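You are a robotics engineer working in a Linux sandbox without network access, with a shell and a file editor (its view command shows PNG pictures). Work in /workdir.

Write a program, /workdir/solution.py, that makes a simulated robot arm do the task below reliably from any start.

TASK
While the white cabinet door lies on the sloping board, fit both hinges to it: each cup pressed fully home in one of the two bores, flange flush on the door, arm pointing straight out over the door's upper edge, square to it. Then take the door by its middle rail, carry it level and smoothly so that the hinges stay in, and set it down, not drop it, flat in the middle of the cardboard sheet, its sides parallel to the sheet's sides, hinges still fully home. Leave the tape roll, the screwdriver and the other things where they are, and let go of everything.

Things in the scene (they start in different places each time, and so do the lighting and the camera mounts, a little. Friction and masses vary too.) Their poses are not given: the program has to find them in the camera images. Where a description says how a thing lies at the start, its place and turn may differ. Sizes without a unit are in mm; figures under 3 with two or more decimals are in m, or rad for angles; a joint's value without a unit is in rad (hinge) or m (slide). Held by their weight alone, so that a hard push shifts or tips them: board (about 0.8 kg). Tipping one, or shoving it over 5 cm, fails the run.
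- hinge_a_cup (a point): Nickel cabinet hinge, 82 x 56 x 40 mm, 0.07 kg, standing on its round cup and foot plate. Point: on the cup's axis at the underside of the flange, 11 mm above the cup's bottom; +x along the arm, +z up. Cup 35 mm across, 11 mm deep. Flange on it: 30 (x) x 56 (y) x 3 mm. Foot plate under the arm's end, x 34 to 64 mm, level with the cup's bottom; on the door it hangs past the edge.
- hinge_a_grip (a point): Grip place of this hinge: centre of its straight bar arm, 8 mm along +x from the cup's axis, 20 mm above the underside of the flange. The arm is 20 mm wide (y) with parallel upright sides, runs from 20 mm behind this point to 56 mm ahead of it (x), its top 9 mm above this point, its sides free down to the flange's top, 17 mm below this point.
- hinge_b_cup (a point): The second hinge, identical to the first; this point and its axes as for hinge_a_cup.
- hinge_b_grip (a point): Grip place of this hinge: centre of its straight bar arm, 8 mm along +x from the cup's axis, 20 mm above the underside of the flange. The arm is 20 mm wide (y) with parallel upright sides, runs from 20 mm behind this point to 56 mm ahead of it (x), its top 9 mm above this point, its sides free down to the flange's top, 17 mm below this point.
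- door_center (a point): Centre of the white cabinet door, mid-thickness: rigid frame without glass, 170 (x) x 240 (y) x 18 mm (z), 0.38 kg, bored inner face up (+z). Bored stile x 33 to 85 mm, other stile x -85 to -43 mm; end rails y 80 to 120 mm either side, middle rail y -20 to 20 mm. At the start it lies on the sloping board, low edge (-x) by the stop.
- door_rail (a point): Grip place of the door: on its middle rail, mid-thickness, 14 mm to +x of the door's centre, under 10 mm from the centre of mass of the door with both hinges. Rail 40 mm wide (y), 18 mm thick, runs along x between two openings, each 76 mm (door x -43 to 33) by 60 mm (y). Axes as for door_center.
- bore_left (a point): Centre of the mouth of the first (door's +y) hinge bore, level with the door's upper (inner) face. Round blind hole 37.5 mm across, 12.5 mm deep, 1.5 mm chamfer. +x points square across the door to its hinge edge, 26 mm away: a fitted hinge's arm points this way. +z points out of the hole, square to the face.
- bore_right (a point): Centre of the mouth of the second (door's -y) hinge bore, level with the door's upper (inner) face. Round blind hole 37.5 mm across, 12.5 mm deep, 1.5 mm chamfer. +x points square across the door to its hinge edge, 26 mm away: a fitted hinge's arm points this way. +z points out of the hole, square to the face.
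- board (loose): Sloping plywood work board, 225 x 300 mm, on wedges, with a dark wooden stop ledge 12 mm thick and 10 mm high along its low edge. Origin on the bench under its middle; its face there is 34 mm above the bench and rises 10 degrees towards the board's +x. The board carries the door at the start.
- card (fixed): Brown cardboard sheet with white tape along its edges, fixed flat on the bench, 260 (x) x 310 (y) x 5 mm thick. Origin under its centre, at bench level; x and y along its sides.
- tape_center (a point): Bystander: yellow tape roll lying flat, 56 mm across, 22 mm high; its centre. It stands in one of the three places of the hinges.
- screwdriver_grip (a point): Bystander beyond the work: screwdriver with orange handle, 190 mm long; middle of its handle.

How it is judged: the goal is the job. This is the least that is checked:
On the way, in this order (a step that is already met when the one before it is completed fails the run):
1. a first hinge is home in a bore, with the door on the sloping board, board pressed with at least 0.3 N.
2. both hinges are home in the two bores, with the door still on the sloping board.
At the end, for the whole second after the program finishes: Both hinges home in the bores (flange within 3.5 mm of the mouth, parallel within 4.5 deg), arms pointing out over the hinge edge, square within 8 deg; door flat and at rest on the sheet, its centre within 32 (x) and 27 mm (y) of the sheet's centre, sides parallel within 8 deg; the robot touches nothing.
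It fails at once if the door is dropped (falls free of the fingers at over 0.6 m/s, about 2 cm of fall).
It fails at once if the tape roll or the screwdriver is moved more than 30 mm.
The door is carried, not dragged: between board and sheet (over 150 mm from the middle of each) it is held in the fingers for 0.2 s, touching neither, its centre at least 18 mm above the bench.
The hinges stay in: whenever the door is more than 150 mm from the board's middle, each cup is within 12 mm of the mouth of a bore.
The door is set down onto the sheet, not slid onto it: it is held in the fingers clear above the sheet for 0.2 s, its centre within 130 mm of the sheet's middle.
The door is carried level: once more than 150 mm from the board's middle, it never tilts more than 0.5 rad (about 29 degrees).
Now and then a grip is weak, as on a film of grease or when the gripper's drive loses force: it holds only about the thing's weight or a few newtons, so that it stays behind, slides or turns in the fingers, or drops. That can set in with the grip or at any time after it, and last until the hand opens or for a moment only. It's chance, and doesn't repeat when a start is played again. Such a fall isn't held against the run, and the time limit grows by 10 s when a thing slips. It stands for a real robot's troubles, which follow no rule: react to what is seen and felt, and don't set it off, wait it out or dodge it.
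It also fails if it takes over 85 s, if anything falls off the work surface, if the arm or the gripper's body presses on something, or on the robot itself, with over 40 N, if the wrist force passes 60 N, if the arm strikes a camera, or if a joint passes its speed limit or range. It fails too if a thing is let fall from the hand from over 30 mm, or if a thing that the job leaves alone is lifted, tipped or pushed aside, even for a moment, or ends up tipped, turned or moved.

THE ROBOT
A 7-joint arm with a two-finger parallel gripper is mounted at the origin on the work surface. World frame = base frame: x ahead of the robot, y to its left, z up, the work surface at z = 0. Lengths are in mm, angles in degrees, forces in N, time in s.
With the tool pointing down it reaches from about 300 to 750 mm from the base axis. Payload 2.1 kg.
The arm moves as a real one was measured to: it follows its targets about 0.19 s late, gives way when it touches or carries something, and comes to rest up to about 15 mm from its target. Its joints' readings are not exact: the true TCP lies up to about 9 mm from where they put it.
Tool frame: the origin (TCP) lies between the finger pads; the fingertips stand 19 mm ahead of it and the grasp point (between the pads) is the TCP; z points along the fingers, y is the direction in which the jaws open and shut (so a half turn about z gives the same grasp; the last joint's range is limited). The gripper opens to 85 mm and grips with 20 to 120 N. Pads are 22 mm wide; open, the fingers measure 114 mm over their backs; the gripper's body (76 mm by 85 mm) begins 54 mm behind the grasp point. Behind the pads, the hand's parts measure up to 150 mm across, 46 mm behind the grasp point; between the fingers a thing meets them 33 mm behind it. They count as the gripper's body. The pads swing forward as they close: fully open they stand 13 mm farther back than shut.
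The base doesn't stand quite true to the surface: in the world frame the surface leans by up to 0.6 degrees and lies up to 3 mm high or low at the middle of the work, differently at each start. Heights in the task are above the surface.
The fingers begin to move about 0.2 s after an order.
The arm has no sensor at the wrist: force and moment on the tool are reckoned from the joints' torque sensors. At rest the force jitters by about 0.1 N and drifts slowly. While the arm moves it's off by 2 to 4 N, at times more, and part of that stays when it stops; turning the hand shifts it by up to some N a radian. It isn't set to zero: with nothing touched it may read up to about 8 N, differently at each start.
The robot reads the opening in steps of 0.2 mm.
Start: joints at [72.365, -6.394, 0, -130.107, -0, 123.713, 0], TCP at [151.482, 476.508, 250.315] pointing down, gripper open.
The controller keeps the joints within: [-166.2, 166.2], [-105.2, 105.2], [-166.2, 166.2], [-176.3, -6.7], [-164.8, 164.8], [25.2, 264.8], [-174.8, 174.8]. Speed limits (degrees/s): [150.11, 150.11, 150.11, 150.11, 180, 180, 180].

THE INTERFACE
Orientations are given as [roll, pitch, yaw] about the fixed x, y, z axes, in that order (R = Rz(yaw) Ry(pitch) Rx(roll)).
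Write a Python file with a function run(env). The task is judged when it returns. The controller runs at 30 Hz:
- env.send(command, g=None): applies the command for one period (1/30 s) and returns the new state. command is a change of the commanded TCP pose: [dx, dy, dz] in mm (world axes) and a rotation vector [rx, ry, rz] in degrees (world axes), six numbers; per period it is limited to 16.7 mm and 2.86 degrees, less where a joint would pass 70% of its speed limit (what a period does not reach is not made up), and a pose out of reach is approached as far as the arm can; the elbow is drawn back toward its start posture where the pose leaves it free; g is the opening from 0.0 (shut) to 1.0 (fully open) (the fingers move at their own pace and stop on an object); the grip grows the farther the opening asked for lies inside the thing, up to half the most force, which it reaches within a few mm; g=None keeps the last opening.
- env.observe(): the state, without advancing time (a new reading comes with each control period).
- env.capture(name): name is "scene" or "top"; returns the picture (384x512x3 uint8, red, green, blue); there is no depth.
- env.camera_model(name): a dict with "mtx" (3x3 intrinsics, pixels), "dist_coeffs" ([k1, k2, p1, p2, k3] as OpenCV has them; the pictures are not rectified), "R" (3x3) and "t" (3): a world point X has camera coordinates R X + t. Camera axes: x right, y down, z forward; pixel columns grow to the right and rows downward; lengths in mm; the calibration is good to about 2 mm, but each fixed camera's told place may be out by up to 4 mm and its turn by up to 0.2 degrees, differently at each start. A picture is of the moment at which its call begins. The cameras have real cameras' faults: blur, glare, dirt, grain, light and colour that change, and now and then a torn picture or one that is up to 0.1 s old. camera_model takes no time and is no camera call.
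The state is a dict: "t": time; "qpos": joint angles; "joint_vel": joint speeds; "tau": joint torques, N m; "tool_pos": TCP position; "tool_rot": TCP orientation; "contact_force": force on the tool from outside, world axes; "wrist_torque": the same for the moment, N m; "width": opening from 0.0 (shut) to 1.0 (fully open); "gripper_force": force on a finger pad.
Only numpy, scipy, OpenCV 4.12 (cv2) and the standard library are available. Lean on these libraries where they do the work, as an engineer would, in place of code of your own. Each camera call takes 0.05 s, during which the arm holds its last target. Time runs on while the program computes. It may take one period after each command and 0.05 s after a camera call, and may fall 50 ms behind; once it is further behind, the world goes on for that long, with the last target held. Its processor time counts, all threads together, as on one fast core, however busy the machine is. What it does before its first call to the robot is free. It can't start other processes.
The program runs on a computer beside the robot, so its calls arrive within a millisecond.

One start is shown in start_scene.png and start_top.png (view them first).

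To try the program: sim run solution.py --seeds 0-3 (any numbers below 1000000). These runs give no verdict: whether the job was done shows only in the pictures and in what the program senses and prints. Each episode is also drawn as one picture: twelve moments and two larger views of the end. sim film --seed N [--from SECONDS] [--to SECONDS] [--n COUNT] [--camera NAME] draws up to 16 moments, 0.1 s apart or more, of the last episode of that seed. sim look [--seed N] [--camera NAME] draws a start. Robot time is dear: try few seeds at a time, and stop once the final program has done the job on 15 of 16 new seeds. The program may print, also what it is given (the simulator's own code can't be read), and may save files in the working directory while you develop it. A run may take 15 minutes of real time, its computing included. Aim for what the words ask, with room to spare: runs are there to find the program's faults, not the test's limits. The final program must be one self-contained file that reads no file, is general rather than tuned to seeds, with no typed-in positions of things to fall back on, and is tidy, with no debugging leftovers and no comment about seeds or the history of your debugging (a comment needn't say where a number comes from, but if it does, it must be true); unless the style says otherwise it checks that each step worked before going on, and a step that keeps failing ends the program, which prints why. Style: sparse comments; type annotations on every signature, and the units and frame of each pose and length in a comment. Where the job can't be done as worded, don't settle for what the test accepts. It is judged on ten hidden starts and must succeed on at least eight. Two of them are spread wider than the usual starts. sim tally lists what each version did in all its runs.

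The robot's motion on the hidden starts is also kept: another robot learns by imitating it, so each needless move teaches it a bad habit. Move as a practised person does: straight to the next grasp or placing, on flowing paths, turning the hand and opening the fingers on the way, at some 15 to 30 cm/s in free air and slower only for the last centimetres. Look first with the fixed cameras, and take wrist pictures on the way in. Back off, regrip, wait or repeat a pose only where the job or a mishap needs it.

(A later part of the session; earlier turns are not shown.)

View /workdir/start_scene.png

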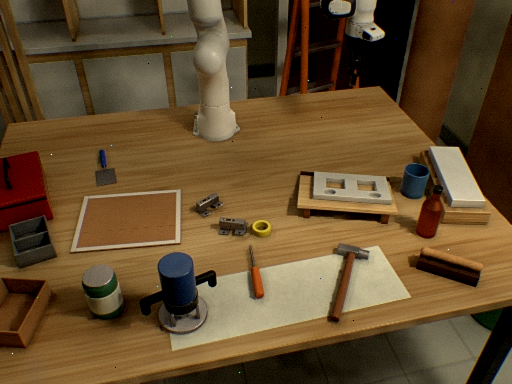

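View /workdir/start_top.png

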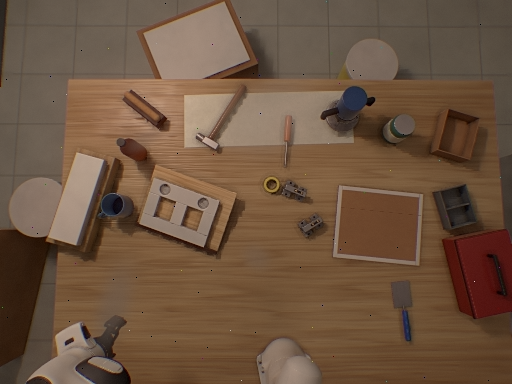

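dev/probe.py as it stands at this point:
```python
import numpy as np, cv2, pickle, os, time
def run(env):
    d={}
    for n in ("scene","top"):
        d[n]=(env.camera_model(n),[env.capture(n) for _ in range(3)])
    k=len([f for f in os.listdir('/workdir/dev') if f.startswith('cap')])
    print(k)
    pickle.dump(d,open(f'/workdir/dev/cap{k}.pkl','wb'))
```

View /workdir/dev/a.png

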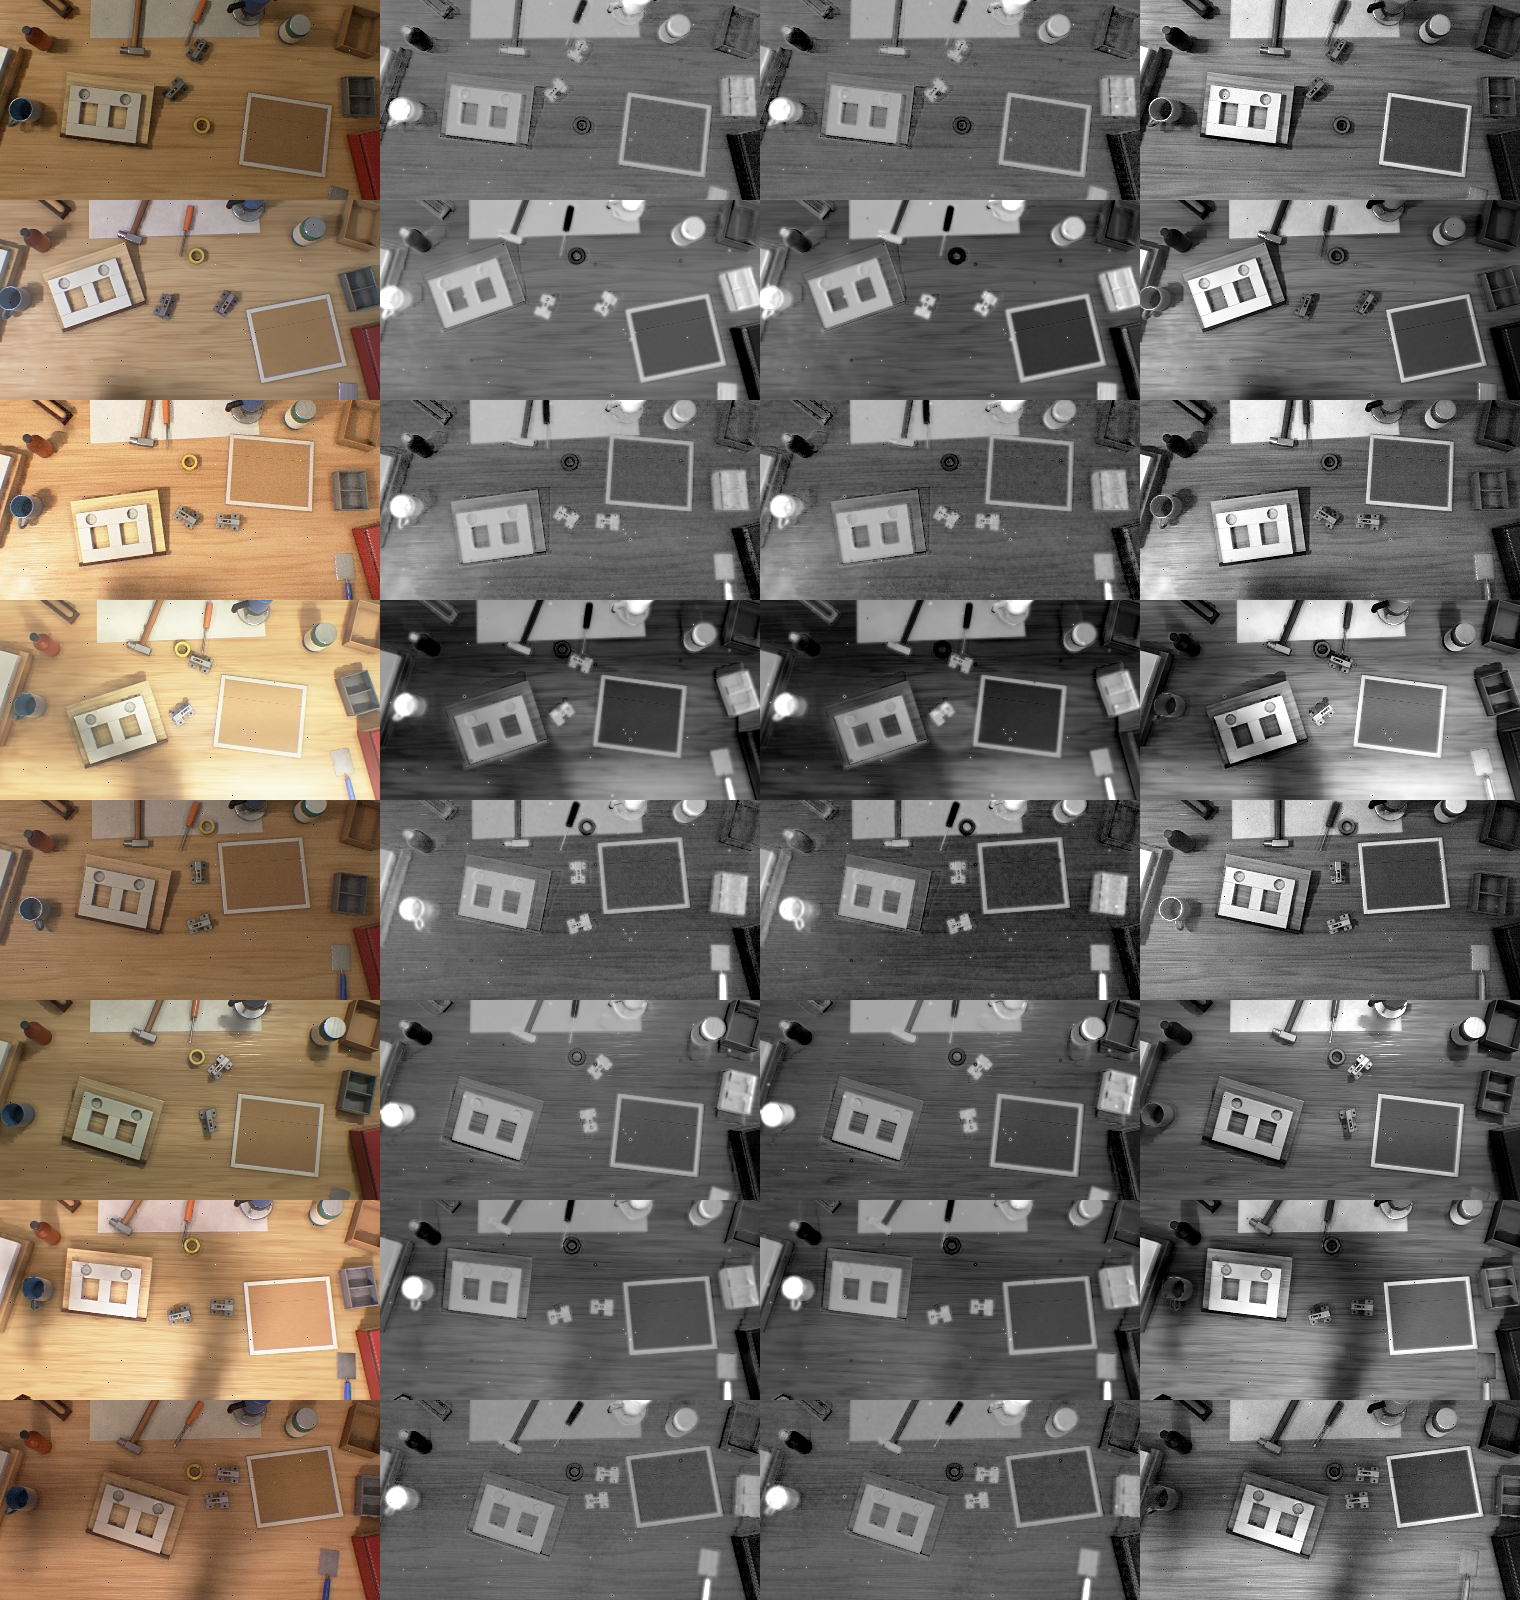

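```bash
cd /workdir; cat > dev/vis.py <<'E'
"""Fit two hinges to a cabinet door, then carry the door to the cardboard sheet.

Lengths are in mm, angles in degrees, forces in N. A Pose is a 4x4 matrix that takes
a thing's own frame to the world frame, unless its comment names other frames.
"""
from collections.abc import Callable, Sequence
from dataclasses import dataclass
from typing import Any

import cv2
import numpy as np
from scipy.spatial.transform import Rotation

cv2.setNumThreads(1)

Array = np.ndarray
Pose = np.ndarray

SLOPE = 10.0
DOOR_HEIGHT = 40.2  # mm, door's centre above the bench while it lies on the board
CUP_DEPTH = 11.0  # mm
CARD_TOP = 5.0  # mm above the bench
BORE_Y = 75.0
BORES = [(59.0, BORE_Y, 9.0), (59.0, -BORE_Y, 9.0)]  # mm, door frame
SUPERSAMPLE = 4
MAP_STEP = 3.0  # mm per pixel of the bench map
MAP_X, MAP_Y = (150.0, 900.0), (-650.0, 650.0)  # mm, world: the bench within reach


class Failure(Exception):
    """A step that cannot be completed."""


def pose(xyz: Sequence[float] = (0, 0, 0), yaw: float = 0.0, pitch: float = 0.0, roll: float = 0.0) -> Pose:
    out = np.eye(4)
    out[:3, :3] = Rotation.from_euler("xyz", [roll, pitch, yaw], degrees=True).as_matrix()
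    out[:3, 3] = xyz
    return out


def apply(frame: Pose, points: Any) -> Array:
    return np.asarray(points, float) @ frame[:3, :3].T + frame[:3, 3]


def heading(frame: Pose) -> float:
    return float(np.degrees(np.arctan2(frame[1, 0], frame[0, 0])))


def wrap(angle: float, period: float = 360.0) -> float:
    return (angle + period / 2) % period - period / 2


# ---------------------------------------------------------------- shape models


@dataclass
class Face:
    outlines: list[Array]  # mm, thing's frame; any after the first are holes
    paint: str  # faces of one paint share a colour, which is fitted to the picture
    normal: tuple[float, float, float] = (0, 0, 1)


def rect(x0: float, x1: float, y0: float, y1: float, z: float) -> Array:
    return np.array([[x0, y0, z], [x1, y0, z], [x1, y1, z], [x0, y1, z]], float)


def disc(x: float, y: float, z: float, radius: float, count: int = 10) -> Array:
    a = np.arange(count) * 2 * np.pi / count
    return np.c_[x + radius * np.cos(a), y + radius * np.sin(a), np.full(count, z)]


def walls(outline: Array, depth: float, paint: str, inward: bool = False) -> list[Face]:
    faces = []
    for a, b in zip(outline, np.roll(outline, -1, 0)):
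        n = np.array([b[1] - a[1], a[0] - b[0], 0]) * (-1 if inward else 1)
        side = round(np.arctan2(n[1], n[0]) / (np.pi / 2)) % 4
        quad = np.array([a, b, b - (0, 0, depth), a - (0, 0, depth)])
        faces.append(Face([quad], f"{paint} {side}", tuple(n)))
    return faces


def block(top: Array, depth: float, paint: str) -> list[Face]:
    return walls(top, depth, "side") + [Face([top], paint)]


def hinge_faces(fw=25.,ft=-7.,s0=24.,s1=57.,sw=4.,b0=30.,b1=50.,hy=21.,fy=17.,fx=49.,hr=3.,br=3.,ab=3.,p0=36.,p1=62.,hx=0.) -> list[Face]:
    faces = walls(disc(0, 0, 0, 17.5, 12), CUP_DEPTH, "side") + [Face([disc(0, 0, 0, 17.5, 12)], "plate")]
    faces += block(rect(34, 64, -fw, fw, ft), ft+11, "plate")
    faces += [Face([disc(fx, y, ft, hr)], "hole") for y in (-fy, fy)]
    faces += walls(rect(p0, p1, -9, 9, ab), ab-ft, "side")
    faces += block(rect(-15, 15, -28, 28, 3), 3, "plate")
    faces += [Face([disc(hx, y, 3, hr)], "hole") for y in (-hy, hy)]
    faces += block(rect(-12, 64, -10, 10, 29), 29-ab, "top")
    faces += [Face([rect(s0, s1, -sw, sw, 29)], "slot")]
    return faces + [Face([disc(x, 0, 29, br)], "screw") for x in (b0, b1)]


def door_faces(by=BORE_Y) -> list[Face]:
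    rim = rect(-85, 85, -120, 120, 9)
    openings = [rect(-43, 33, 20, 80, 9), rect(-43, 33, -80, -20, 9)]
    mouths = [disc(59, y, 9, 19.5, 20) for y in (by,-by)]
    around = [(-105, -85, -140, 140), (85, 105, -140, 140), (-85, 85, 120, 140), (-85, 85, -140, -120)]
    faces = [Face([rect(*r, -9)], f"ground {i}") for i, r in enumerate(around)]
    faces.append(Face([rect(-85, 85, -120, 120, -9)], "ground"))
    for opening in openings:
        faces += walls(opening, 18, "side", inward=True)
    faces += [Face([mouth], "bore wall") for mouth in mouths]
    faces += [Face([disc(59, y, -3.5, 18.75, 20)], "bore floor") for y in (by,-by)]
    return faces + walls(rim, 18, "side") + [Face([rim, *openings, *mouths], "top")]


def card_faces(w=14.) -> list[Face]:
    return [Face([rect(-130, 130, -155, 155, 0)], "tape"), Face([rect(-130+w, 130-w, -155+w, 155-w, 0)], "card")]


class Shape:
    """Flat faces, listed from back to front as seen from above."""

    def __init__(self, faces: list[Face]) -> None:
        self.paints = ["background"] + sorted({f.paint for f in faces})
        self.points = np.vstack([o for f in faces for o in f.outlines])
        self.normals = np.array([f.normal for f in faces], float)
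        self.anchors = np.array([f.outlines[0][0] for f in faces])
        self.faces, start = [], 0
        for face in faces:
            spans = []
            for outline in face.outlines:
                spans.append(slice(start, start + len(outline)))
                start += len(outline)
            self.faces.append((spans, self.paints.index(face.paint)))


HINGE, DOOR, CARD = Shape(hinge_faces()), Shape(door_faces()), Shape(card_faces())


# ---------------------------------------------------------------- vision


class Camera:
    def __init__(self, model: dict[str, Array]) -> None:
        self.mtx, self.dist = np.array(model["mtx"]), np.array(model["dist_coeffs"])
        self.rot, self.shift = np.array(model["R"]), np.array(model["t"])
        self.centre = -self.rot.T @ self.shift  # mm, world

    def project(self, points: Array) -> Array:
        """Pixels of world points in mm. Unlike cv2.projectPoints, it spends no time on Jacobians."""
        p = points @ self.rot.T + self.shift
        x, y = p[..., 0] / p[..., 2], p[..., 1] / p[..., 2]
        k1, k2, p1, p2, k3 = self.dist
        r2 = x * x + y * y
        gain = 1 + r2 * (k1 + r2 * (k2 + r2 * k3))
        u = x * gain + 2 * p1 * x * y + p2 * (r2 + 2 * x * x)
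        v = y * gain + 2 * p2 * x * y + p1 * (r2 + 2 * y * y)
        return np.stack([u, v], -1) * self.mtx.diagonal()[:2] + self.mtx[:2, 2]


class Patch:
    """The part of a picture round a shape, to be compared with drawings of that shape."""

    def __init__(self, camera: Camera, picture: Array, shape: Shape, guess: Pose, margin: int = 4) -> None:
        self.camera, self.shape = camera, shape
        pixels = camera.project(apply(guess, shape.points))
        self.corner = np.clip(pixels.min(0) - margin, 0, np.array(picture.shape[1::-1]) - 8).astype(int)
        end = np.maximum(pixels.max(0).astype(int) + margin + 2, self.corner + 8)
        crop = picture[self.corner[1]:end[1], self.corner[0]:end[0]]
        self.size = crop.shape[:2]
        self.colours = crop.reshape(-1, 3).astype(np.float32)
        cells = np.arange(len(self.colours)).reshape(self.size) * len(shape.paints)
        self.cells = cells.repeat(SUPERSAMPLE, 0).repeat(SUPERSAMPLE, 1)
        near = (self.draw(guess)[:, 0] < 0.5).reshape(self.size).astype(np.uint8)
        self.used = cv2.dilate(near, cv2.getStructuringElement(cv2.MORPH_ELLIPSE, (2 * margin + 1,) * 2)).ravel() > 0

    def draw(self, at: Pose) -> Array:
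        """The share of each paint in each pixel."""
        shape = self.shape
        pixels = self.camera.project(apply(at, shape.points)) - self.corner
        pixels = np.rint(((pixels + 0.5) * SUPERSAMPLE - 0.5) * 16).astype(np.int32)
        eye = apply(np.linalg.inv(at), self.camera.centre)
        facing = ((eye - shape.anchors) * shape.normals).sum(1) > 0
        canvas = np.zeros(self.cells.shape, np.uint8)
        for (spans, paint), seen in zip(shape.faces, facing):
            if seen:
                cv2.fillPoly(canvas, [pixels[s] for s in spans], paint, shift=4)
        count = len(shape.paints)
        shares = np.bincount((self.cells + canvas).ravel(), minlength=len(self.colours) * count)
        shares = shares.astype(np.float32).reshape(*self.size, count) / SUPERSAMPLE**2
        return cv2.GaussianBlur(shares, (3, 3), 0.55).reshape(-1, count)


@dataclass
class Fit:
    pose: Pose
    params: Array
    score: float  # share of the patch's colour variance that the drawing explains
    brightness: dict[str, float]


def fit(patch: Patch, place: Callable[[Array], Pose], start: Sequence[float], steps: Sequence[float], rounds: int = 6) -> Fit:
    """Robust Gauss-Newton on the pose parameters, with the paints' colours solved for at each round."""
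    params, steps = np.array(start, float), np.array(steps, float)
    colours = patch.colours[patch.used]
    weight = np.ones((len(colours), 1), np.float32)
    for turn in range(rounds + 1):
        shares = patch.draw(place(params))[patch.used]
        solver = np.linalg.solve(shares.T @ (shares * weight) + 0.02 * np.eye(shares.shape[1]), (shares * weight).T)
        mean = colours.mean(0)
        paints = solver @ (colours - mean)
        error = colours - mean - shares @ paints
        whiten = np.linalg.cholesky(np.linalg.inv(error.T @ (error * weight) / weight.sum() + 4 * np.eye(3)))
        weight = 1 / (1 + ((error @ whiten) ** 2).sum(1, keepdims=True) / 12)
        if turn == rounds:
            break
        slopes = []
        for step in np.diag(steps):
            change = (patch.draw(place(params + step)) - patch.draw(place(params - step)))[patch.used] @ paints / 2
            slopes.append(((change - shares @ (solver @ change)) @ whiten * np.sqrt(weight)).ravel())
        move = np.linalg.lstsq(np.array(slopes).T, (error @ whiten * np.sqrt(weight)).ravel(), rcond=None)[0]
        params += np.clip(1.2 * move, -3, 3) * steps
        if np.abs(move).max() < 0.06:
            break
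    spread = [np.linalg.slogdet(np.cov(c.T) + 4 * np.eye(3))[1] for c in (colours, error)]
    return Fit(place(params), params, spread[0] - spread[1], dict(zip(patch.shape.paints, (paints + mean).mean(1))))


def greyness_map(camera: Camera, picture: Array, height: float) -> Array:
    """Log of blue over red, high on white and metal and low on wood; rows are world x, columns world y."""
    x, y = np.meshgrid(np.arange(*MAP_X, MAP_STEP), np.arange(*MAP_Y, MAP_STEP), indexing="ij")
    pixels = camera.project(np.dstack([x, y, np.full_like(x, height)])).astype(np.float32)
    grey = np.log((picture[..., 2] + 8) / (picture[..., 0] + 8)).astype(np.float32)
    return cv2.remap(cv2.medianBlur(grey, 3), pixels, None, cv2.INTER_LINEAR, borderMode=cv2.BORDER_REPLICATE)


def search(grey: Array, outlines: list[Array], yaws: Array, count: int, coarse: int = 1) -> list[tuple[float, ...]]:
    """Best matches of a silhouette in a bench map, as (x, y, yaw, correlation) in the world frame."""
    grey = cv2.resize(grey, None, fx=1 / coarse, fy=1 / coarse, interpolation=cv2.INTER_AREA)
    step = MAP_STEP * coarse
    half = int(np.linalg.norm(np.vstack(outlines)[:, :2], axis=1).max() / step) + 3
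    grey = cv2.copyMakeBorder(grey, *[half] * 4, cv2.BORDER_REPLICATE)
    scores = []
    for yaw in yaws:
        canvas = np.zeros((2 * half + 1,) * 2, np.uint8)
        polygons = [np.rint((apply(pose(yaw=yaw), o)[:, 1::-1] / step + half) * 16).astype(np.int32) for o in outlines]
        cv2.fillPoly(canvas, polygons, 255, cv2.LINE_AA, 4)
        template = cv2.GaussianBlur(canvas.astype(np.float32), (5, 5), 0.8)
        scores.append(cv2.matchTemplate(grey, template, cv2.TM_CCOEFF_NORMED))
    scores = np.array(scores)
    best, found = scores.max(0), []
    for _ in range(count):
        _, score, _, (col, row) = cv2.minMaxLoc(best)
        x, y = np.array([row, col]) * step + (MAP_X[0], MAP_Y[0]) + (step - MAP_STEP) / 2
        found.append((x, y, yaws[scores[:, row, col].argmax()], score))
        cv2.circle(best, (col, row), int(45 / step), -1, -1)
    return found


def on_board(p: Array) -> Pose:
    return pose((p[0], p[1], DOOR_HEIGHT), p[2], -SLOPE)


def on_card(p: Array) -> Pose:
    return pose((p[0], p[1], CARD_TOP), p[2])


def on_bench(p: Array) -> Pose:
    """A standing hinge, given by the middle of its length."""
    return pose((p[0], p[1], CUP_DEPTH), p[2]) @ pose((-24.5, 0, 0))


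def find_door(camera: Camera, picture: Array) -> Fit:
    outlines = [rect(-84, 84, -120, 120, 0), rect(-42, 32, 20, 80, 0), rect(-42, 32, -80, -20, 0)]
    x, y, yaw, score = search(greyness_map(camera, picture, DOOR_HEIGHT + 9), outlines, np.arange(-90, 90, 6), 1, 2)[0]
    start = (x + 1.5, y, yaw)
    print('door',np.round([x,y,yaw,score],2))
    return fit(Patch(camera, picture, DOOR, on_board(start), 0), on_board, start, (1.5, 1.5, 0.8), 8)


def find_card(camera: Camera, picture: Array) -> Fit:
    outlines = [rect(-130, 130, -155, 155, 0), rect(-116, 116, -141, 141, 0)]
    grey = cv2.morphologyEx(greyness_map(camera, picture, CARD_TOP), cv2.MORPH_TOPHAT, np.ones((9, 9)))
    *start, score = search(grey, outlines, np.arange(-90, 90, 4), 1, 2)[0]
    print('card',np.round([*start,score],2))
    return fit(Patch(camera, picture, CARD, on_card(start)), on_card, start, (2, 2, 0.8), 5)


def find_hinges(camera: Camera, picture: Array) -> list[Fit]:
    half = np.array([[40, 27, 0], [10, 27, 0], [10, 11, 0], [-10, 11, 0], [-10, 27, 0], [-40, 27, 0]], float)
    fits = []
    for x, y, yaw, score in search(greyness_map(camera, picture, 14), [np.vstack([half, -half])], np.arange(0, 180, 12), 5):
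        patch = Patch(camera, picture, HINGE, on_bench((x, y, yaw)))
        f=[fit(patch, on_bench, (x, y, yaw + turn), (1.2, 1.2, 2.5)) for turn in (0, 180)]
        f.sort(key=lambda f:-f.score)
        b=f[0].brightness
        print('   ',np.round([x,y,yaw,score],2),f[0].params.round(1),np.round([f[0].score,f[1].score],2),np.round([b['slot']/b['top'],b['hole']/b['plate'],f[1].brightness['slot']/f[1].brightness['top']],2))
        fits.append(f[0])
    return sorted(fits,key=lambda f:-f.score)[:2]
E
cat > dev/t1.py <<'E'
import sys,pickle,time; sys.path.insert(0,'dev')
from vis import *
H=pickle.load(open('dev/hand.pkl','rb')); out={}
for k in range(20):
    d=pickle.load(open(f'dev/cap{k}.pkl','rb'))
    c=Camera(d['top'][0]); im=np.median(d['top'][1],0).astype('f4')
    t=time.process_time()
    D=find_door(c,im); t1=time.process_time();C=find_card(c,im);t2=time.process_time(); h=find_hinges(c,im);t3=time.process_time()
    c2=Camera(d['scene'][0]); im2=np.median(d['scene'][1],0).astype('f4')
    D2=fit(Patch(c2,im2,DOOR,D.pose,0),on_board,D.params,(1.5,1.5,.8),10)
    print(k,D.params.round(1),round(D.score,2),(D2.params-D.params).round(1),C.params.round(1),round(C.score,2),[min(np.linalg.norm(f.params[:2]-w[:2]) for f in h).round(1) for w in H[k]],np.diff([t,t1,t2,t3]).round(2))
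    out[k]=(D.params,D2.params,C.params,[f.params for f in h])
pickle.dump(out,open('dev/fits.pkl','wb'))
E
OPENBLAS_NUM_THREADS=1 python dev/t1.py
```

```text
door [493.5  203.5    0.     0.88]
card [ 613.5  -366.5   -14.      0.83]
    [ 306.   -476.    156.      0.85] [ 304.  -477.3  163. ] [1.41 1.38] [0.98 0.99 1.07]
    [ 630.   -137.     96.      0.76] [ 626.  -138.4   93.4] [2.8  1.77] [ 0.4  -0.13  1.27]
    [ 8.55e+02 -4.70e+02  1.44e+02  7.10e-01] [ 852.  -468.5  324.4] [0.9  0.76] [0.96 0.96 1.02]
    [459.   307.    12.     0.67] [459.7 302.2  15.1] [0.6  0.47] [0.98 0.94 1.01]
    [ 543.   -167.    168.      0.66] [ 544.6 -168.2  172.7] [0.84 0.71] [1.06 1.19 1.53]
0 [493.2 202.8  -3.3] 3.52 [-3.1  3.1  0.9] [ 613.8 -367.2  -11.7] 1.58 [np.float64(1.8), np.float64(86.7)] [0.13 0.15 0.23]
door [475.5  233.5  -12.     0.94]
card [ 445.5  -366.5     2.      0.85]
    [612.   -98.    12.     0.93] [610.2 -97.8   9. ] [2.63 1.94] [0.56 0.16 1.22]
    [681.    43.    72.     0.91] [681.1  42.1  71. ] [2.7  2.06] [0.6  0.19 1.16]
    [ 246.   -485.      0.      0.87] [ 245.4 -486.5  188. ] [1.13 1.11] [1.03 1.07 1.03]
    [471.   601.   144.     0.75] [472.3 598.9 325.5] [0.79 0.72] [0.82 0.66 0.84]
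    [ 8.49e+02 -4.07e+02  1.32e+02  7.20e-01] [ 846.9 -406.2  311.3] [0.86 0.77] [0.94 0.88 1.02]
1 [475.8 234.7 -14.1] 3.77 [ 7.5 -6.7 -0.4] [ 444.5 -367.6    1.1] 1.87 [np.float64(1.6), np.float64(2.6)] [0.11 0.11 0.25]
door [475.5  287.5   -6.     0.92]
card [ 415.5  -342.5    -6.      0.82]
    [564.    46.   132.     0.85] [562.3  46.6 135.8] [2.43 1.84] [0.34 0.01 1.  ]
    [ 189.   -512.    168.      0.83] [ 188.4 -514.4  169.1] [1.2  1.19] [1.13 1.05 0.98]
    [483.   589.     0.     0.78] [481.9 593.8   1.4] [0.8 0.8] [0.74 0.05 0.87]
    [ 8.10e+02 -4.01e+02  1.20e+02  7.20e-01] [ 808.2 -399.8  295.8] [0.8  0.72] [0.97 0.81 0.96]
    [522.   211.    72.     0.68] [522.4 210.9  76.3] [0.46 0.34] [0.69 0.8  1.16]
2 [473.6 289.2  -6. ] 4.03 [-4.6  2.4  0.7] [ 413.1 -345.8   -7.9] 1.62 [np.float64(160.9), np.float64(1.7)] [0.12 0.14 0.26]
door [439.5  269.5   -6.     0.87]
card [ 553.5  -330.5     2.      0.81]
    [516.   -92.    36.     0.89] [514.  -91.8 219.8] [2.64 2.02] [0.42 0.1  1.26]
    [ 321.   -485.      0.      0.88] [ 319.7 -487.4   -5.8] [1.15 1.04] [1.1  1.19 0.98]
    [453.    52.    84.     0.85] [451.8  54.7 265.9] [2.25 1.73] [0.41 0.16 1.24]
    [ 8.04e+02 -4.55e+02  1.08e+02  7.50e-01] [ 802.6 -452.   289. ] [0.82 0.71] [0.95 0.67 0.99]
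    [516.  607.   36.    0.7] [516.6 608.2 211.7] [0.7  0.61] [0.69 0.73 1.23]
3 [436.6 269.3  -6.4] 4.2 [ 7.4 -1.2  0.1] [ 5.544e+02 -3.348e+02  4.000e-01] 2.07 [np.float64(4.2), np.float64(0.1)] [0.15 0.13 0.32]
door [409.5  221.5   12.     0.93]
card [ 559.5  -378.5     2.      0.85]
    [579.  -20.  108.    0.9] [579.9 -19.4 289.7] [2.76 1.97] [ 0.51 -0.05  1.16]
    [ 330.   -479.     12.      0.89] [ 330.5 -481.2  190.8] [1.38 1.3 ] [0.97 1.08 1.09]
    [504.   -83.   144.     0.89] [507.7 -81.  139.7] [3.01 2.11] [0.38 0.07 1.26]
    [558.   595.     0.     0.78] [558.1 598.5  -3.5] [0.81 0.79] [1.02 0.21 0.77]
    [ 8.37e+02 -4.13e+02  1.44e+02  6.90e-01] [ 836.9 -412.3  324.5] [0.77 0.72] [0.89 0.98 1.06]
4 [408.3 221.5  12.2] 3.9 [-9.7  2.5  0.6] [ 560.8 -377.8    2. ] 1.95 [np.float64(1.4), np.float64(4.0)] [0.11 0.14 0.28]
door [541.5  335.5   18.     0.95]
card [ 379.5  -366.5    10.      0.85]
    [ 498.   -125.    144.      0.94] [ 499.5 -124.   144.9] [2.7 1.9] [0.44 0.15 1.23]
    [492.    85.   156.     0.93] [493.3  85.6 337.5] [2.84 1.99] [0.47 0.25 1.11]
    [ 180.   -527.      0.      0.76] [ 178.8 -529.2  178. ] [1.32 1.28] [0.99 0.98 1.07]
    [ 7.68e+02 -4.49e+02  1.08e+02  7.50e-01] [ 767.3 -449.   290.9] [0.92 0.76] [1.   0.94 1.02]
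    [510.   247.   120.     0.66] [510.7 251.5 117.9] [0.6  0.43] [1.   1.   0.97]
5 [541.2 338.9  18.3] 4.31 [-2.8 -1.9  0.8] [ 379.5 -366.     9.8] 1.33 [np.float64(7.3), np.float64(5.1)] [0.18 0.15 0.32]
door [463.5  185.5  -18.     0.93]
card [ 583.5  -372.5    10.      0.84]
    [ 621.   -137.     84.      0.93] [ 621.4 -137.9   85.8] [2.95 1.8 ] [ 0.45 -0.21  1.18]
    [528.   -98.    96.     0.92] [ 528.5 -100.1   95.6] [2.85 1.77] [0.39 0.03 1.36]
    [ 321.   -485.    168.      0.87] [ 318.1 -487.6  174.8] [1.14 1.14] [1.06 1.1  1.  ]
    [528.   601.     0.     0.78] [528.1 603.3  -1.2] [0.85 0.82] [ 0.95 -0.49  0.78]
    [ 8.22e+02 -4.19e+02  1.44e+02  7.40e-01] [ 822.3 -419.1  325.8] [0.82 0.75] [0.95 1.04 0.98]
6 [464.  184.4 -17.2] 3.3 [0.2 0.8 0.2] [ 584.7 -374.8    8.3] 1.92 [np.float64(1.4), np.float64(1.5)] [0.09 0.09 0.34]
door [451.5  209.5    0.     0.87]
card [ 493.5  -378.5    -6.      0.85]
    [681.    4.   96.    0.9] [678.2   4.  270.3] [2.81 2.13] [ 0.37 -0.14  1.17]
    [ 252.   -458.    168.      0.88] [ 251.6 -461.6  173.2] [1.31 1.27] [0.97 1.08 1.06]
    [ 441.   -140.    132.      0.88] [ 441.2 -139.5  127.9] [2.33 2.  ] [0.61 0.01 1.39]
    [ 8.07e+02 -4.37e+02  1.20e+02  7.60e-01] [ 804.7 -432.7  302. ] [0.84 0.74] [0.93 0.75 1.01]
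    [438.   607.    60.     0.75] [439.1 606.8  61.3] [0.72 0.68] [1.68 0.57 0.42]
7 [447.3 207.4   3. ] 4.14 [-5.8  4.4  0.5] [ 491.8 -377.5   -5.2] 1.8 [np.float64(5.2), np.float64(3.7)] [0.14 0.16 0.35]
door [451.5  281.5    0.     0.88]
card [ 505.5  -276.5     2.      0.81]
    [546.    46.    48.     0.94] [546.8  46.5 230.8] [3.02 1.96] [ 0.32 -0.06  1.3 ]
    [687.   -62.   144.     0.89] [690.  -61.5 146.9] [2.62 1.76] [0.47 0.03 1.26]
    [ 327.   -485.    168.      0.86] [ 324.2 -486.8  338. ] [1.34 1.22] [0.84 0.89 1.11]
    [498.   604.     0.     0.77] [499.5 606.6  -7.3] [0.83 0.81] [ 1.29 -0.54  0.55]
    [ 7.98e+02 -4.25e+02  1.20e+02  7.60e-01] [ 796.6 -421.2  297.8] [0.78 0.76] [0.92 0.86 1.01]
8 [444.5 281.7  -2.9] 3.67 [10.9 -0.9 -0.5] [ 505.8 -277.1    2.9] 1.95 [np.float64(5.1), np.float64(3.6)] [0.14 0.14 0.29]
door [421.5  263.5    6.     0.89]
card [ 625.5  -288.5    -6.      0.79]
    [471.    19.    60.     0.94] [471.3  18.4  56.7] [2.86 1.81] [0.43 0.09 1.31]
    [ 450.   -125.     84.      0.93] [ 450.2 -126.1   83.4] [2.79 1.87] [0.47 0.14 1.33]
    [ 285.   -521.      0.      0.85] [ 284.  -524.7  184.3] [1.27 1.23] [1.   0.95 1.07]
    [519.   598.    36.     0.76] [516.  599.4 206.7] [0.72 0.67] [0.94 0.63 0.94]
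    [243.  595.  132.    0.7] [238.9 596.4 138.1] [1.02 0.88] [0.99 1.   1.  ]
9 [421.5 262.8   6.4] 4.05 [-6.5  0.8 -0.1] [ 624.7 -290.    -6.7] 1.14 [np.float64(4.4), np.float64(5.9)] [0.1  0.15 0.37]
door [505.5  269.5    6.     0.91]
card [ 445.5  -330.5    -6.      0.83]
    [441.   -83.   108.     0.93] [442.8 -83.2 288.8] [2.92 2.07] [0.52 0.14 1.16]
    [543.    46.   156.     0.93] [544.6  46.9 331.6] [3.06 1.96] [0.47 0.03 1.12]
    [ 198.  -398.   168.     0.9] [ 199.6 -400.   174.9] [1.5  1.46] [0.98 1.02 1.05]
    [453.   568.     0.     0.79] [453.9 567.9  -2.4] [0.68 0.66] [ 0.8  -0.24  0.76]
    [ 7.83e+02 -4.55e+02  1.08e+02  7.50e-01] [ 783.6 -453.6  287.6] [0.86 0.77] [0.96 0.86 1.08]
10 [504.6 269.3   4.7] 3.79 [1.8 4.4 0.3] [ 446.7 -329.6   -4.3] 1.74 [np.float64(3.9), np.float64(2.7)] [0.12 0.13 0.34]
door [421.5  269.5   18.     0.93]
card [ 463.5  -228.5   -10.      0.83]
    [474.   43.  120.    0.9] [474.6  45.1 307.6] [2.43 1.99] [0.69 0.37 1.21]
    [654.   -23.    72.     0.88] [654.3 -21.5  67.7] [2.44 2.01] [0.66 0.1  1.33]
    [507.   607.     0.     0.78] [506.3 610.  174.6] [0.81 0.76] [0.94 0.72 1.02]
    [ 303.   -503.     12.      0.73] [ 302.7 -505.5  191.4] [1.11 1.04] [1.14 1.08 0.89]
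    [8.34e+02 2.41e+02 8.40e+01 7.30e-01] [829.9 234.7  84.8] [0.84 0.79] [1.   0.99 1.  ]
11 [422.  271.2  17.5] 2.77 [ 6.8 -2.8 -0.2] [ 465.6 -230.4   -8.5] 1.52 [np.float64(1.9), np.float64(2.2)] [0.19 0.16 0.36]
door [403.5 203.5 -30.    0.9]
card [ 427.5  -276.5     2.      0.78]
    [525.   -44.   108.     0.92] [524.  -44.  284.9] [3.1  1.88] [0.35 0.09 1.2 ]
    [606.   28.  156.    0.9] [607.5  28.  149.9] [2.73 1.9 ] [ 0.5  -0.12  1.51]
    [ 309.   -491.      0.      0.85] [ 308.9 -493.9   -5.8] [1.33 1.29] [1.05 0.99 0.92]
    [585.   577.     0.     0.77] [ 5.825e+02  5.800e+02 -2.000e-01] [0.94 0.91] [0.9  0.29 1.18]
    [ 7.80e+02 -4.73e+02  1.44e+02  7.40e-01] [ 776.7 -471.3  325.2] [0.87 0.85] [0.95 0.57 0.96]
12 [398.5 207.8 -30. ] 3.86 [12.6 -5.7 -0.3] [ 427.8 -278.     0.9] 1.69 [np.float64(2.6), np.float64(5.4)] [0.18 0.14 0.28]
door [529.5  257.5  -12.     0.95]
card [ 601.5 -252.5    2.     0.8]
    [432.   -23.   108.     0.95] [432.6 -23.8 107.2] [2.69 1.84] [0.42 0.12 1.35]
    [615.   -23.     0.     0.94] [615.  -23.  181.7] [2.35 1.9 ] [0.5  0.05 1.49]
    [ 312.   -512.      0.      0.87] [ 310.9 -513.    -4.6] [1.28 1.2 ] [0.99 0.99 1.04]
    [492.   577.     0.     0.72] [490.5 575.8 178.2] [0.72 0.68] [0.9  0.62 0.87]
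    [570.  178.   72.    0.7] [570.7 180.   70.2] [0.58 0.44] [0.62 0.92 1.05]
13 [529.  259.9 -11.8] 3.83 [-0.9 -2.3 -0.1] [ 604.4 -255.7    3.3] 1.66 [np.float64(2.7), np.float64(0.8)] [0.12 0.15 0.29]
door [409.5  257.5  -18.     0.92]
card [ 385.5  -312.5    -6.      0.89]
    [432.   -71.    12.     0.95] [432.3 -70.8 191.6] [2.85 1.92] [0.37 0.03 1.31]
    [ 621.   -104.    132.      0.93] [ 621.  -105.7  138.4] [2.69 1.81] [0.48 0.13 1.49]
    [ 162.   -518.    168.      0.77] [ 161.3 -519.5  167.8] [1.18 1.14] [1.02 1.05 1.02]
    [435.   616.    60.     0.73] [431.9 611.1 232.6] [0.71 0.63] [0.42 0.86 1.33]
    [ 7.74e+02 -5.15e+02  1.08e+02  7.30e-01] [ 772.5 -515.1  290.4] [0.92 0.83] [0.91 0.84 1.11]
14 [409.6 257.9 -15.3] 3.45 [ 4.1 -1.7  0.1] [ 387.  -312.9   -5.8] 1.87 [np.float64(6.5), np.float64(4.2)] [0.13 0.15 0.33]
door [481.5  341.5   18.     0.93]
card [ 505.5  -360.5     6.      0.82]
    [552.   -50.   144.     0.91] [551.  -49.6 322.2] [2.8  1.72] [0.43 0.15 1.26]
    [ 471.  -125.     0.     0.9] [ 471.  -124.1  177.6] [2.65 1.97] [ 0.36 -0.02  1.43]
    [ 282.   -506.      0.      0.83] [ 281.4 -507.9  181.9] [1.17 1.17] [0.97 1.   1.03]
    [ 7.68e+02 -4.55e+02  1.44e+02  7.40e-01] [ 764.8 -453.5  326.1] [0.87 0.82] [0.96 0.22 0.97]
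    [396.   649.    84.     0.66] [394.7 645.1  90.6] [0.55 0.48] [1.57 1.14 0.91]
15 [479.  346.9  17. ] 4.09 [ 5.2 -0.6  0.5] [ 508.2 -359.9    7.7] 1.19 [np.float64(2.6), np.float64(3.3)] [0.19 0.17 0.31]
door [523.5  227.5   -6.     0.89]
card [ 571.5  -312.5    -6.      0.84]
    [459.   -32.    96.     0.92] [459.5 -30.9  99. ] [2.72 1.69] [0.47 0.02 1.33]
    [684.  -14.   72.    0.9] [686.4 -12.6  66.9] [2.89 1.9 ] [ 0.54 -0.1   1.23]
    [ 318.   -515.    168.      0.83] [ 316.5 -519.1  348.8] [0.98 0.97] [0.97 0.91 0.97]
    [ 8.10e+02 -4.88e+02  1.44e+02  7.30e-01] [ 806.6 -487.4  323.4] [0.84 0.76] [0.91 0.86 1.02]
    [495.   598.     0.     0.73] [496.7 598.5 176.2] [0.96 0.93] [1.   0.51 0.91]
16 [523.4 229.   -6. ] 3.99 [ 5.5  6.9 -0. ] [ 571.3 -312.5   -3.7] 2.08 [np.float64(3.3), np.float64(2.2)] [0.17 0.15 0.29]
door [469.5  251.5    0.     0.92]
card [ 493.5  -366.5     2.      0.79]
    [465.     1.    96.     0.94] [4.664e+02 1.000e-01 2.775e+02] [2.65 1.82] [0.41 0.12 1.32]
    [ 468.  -134.    72.     0.9] [ 469.4 -133.7   73.6] [2.42 1.59] [0.43 0.08 1.32]
    [ 273.   -509.      0.      0.87] [ 2.699e+02 -5.105e+02 -3.000e-01] [1.25 1.24] [1.08 1.06 0.99]
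    [537.   568.     0.     0.78] [537.5 570.4   2.4] [0.77 0.69] [ 0.78 -0.16  0.87]
    [ 7.80e+02 -4.13e+02  1.08e+02  7.30e-01] [ 780.  -412.1  288.8] [0.79 0.71] [0.99 1.04 0.99]
17 [464.4 253.1   1.1] 4.27 [ 7.7 -6.3  0.3] [ 496.2 -370.8    2.5] 1.52 [np.float64(3.3), np.float64(3.9)] [0.13 0.13 0.3 ]
door [529.5 311.5  -6.    0.9]
card [ 457.5  -336.5     6.      0.88]
    [480.   -95.    84.     0.94] [479.6 -94.5  87. ] [3.14 1.96] [0.45 0.19 1.28]
    [444.    52.   108.     0.91] [447.3  52.5 104.7] [2.87 1.98] [0.57 0.27 1.13]
    [531.   580.     0.     0.78] [530.8 581.3 173.8] [0.87 0.83] [0.93 0.14 0.89]
    [ 288.   -521.      0.      0.77] [ 287.1 -526.   181.1] [1.35 1.26] [1.15 1.21 1.  ]
    [ 8.52e+02 -4.85e+02  1.44e+02  7.00e-01] [ 851.5 -484.2  328.6] [0.8  0.69] [0.98 0.93 1.01]
18 [531.9 311.2  -5.5] 3.41 [5.9 1.9 0.5] [ 457.9 -334.7    5.6] 2.1 [np.float64(1.5), np.float64(1.0)] [0.12 0.13 0.29]
door [535.5  257.5   -6.     0.93]
card [ 451.5  -318.5    -6.      0.83]
    [630.   -38.    48.     0.92] [630.4 -38.7  48.5] [2.76 2.03] [0.48 0.09 1.25]
    [453.    13.   132.     0.92] [454.6  14.1 317.1] [2.61 1.73] [0.47 0.24 1.08]
    [ 183.  -380.   168.     0.8] [ 181.1 -383.4  171. ] [1.29 1.17] [0.84 0.92 1.15]
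    [ 8.46e+02 -4.01e+02  1.44e+02  7.60e-01] [ 843.2 -399.4  324. ] [0.9  0.82] [0.94 0.86 0.99]
    [507.   565.     0.     0.75] [505.9 566.6  -4.4] [1.01 0.99] [0.89 0.09 0.95]
19 [530.7 256.5  -7.3] 4.04 [-7.  -0.9  0.1] [ 453.7 -319.5   -4.4] 1.68 [np.float64(2.7), np.float64(4.2)] [0.11 0.13 0.29]
```

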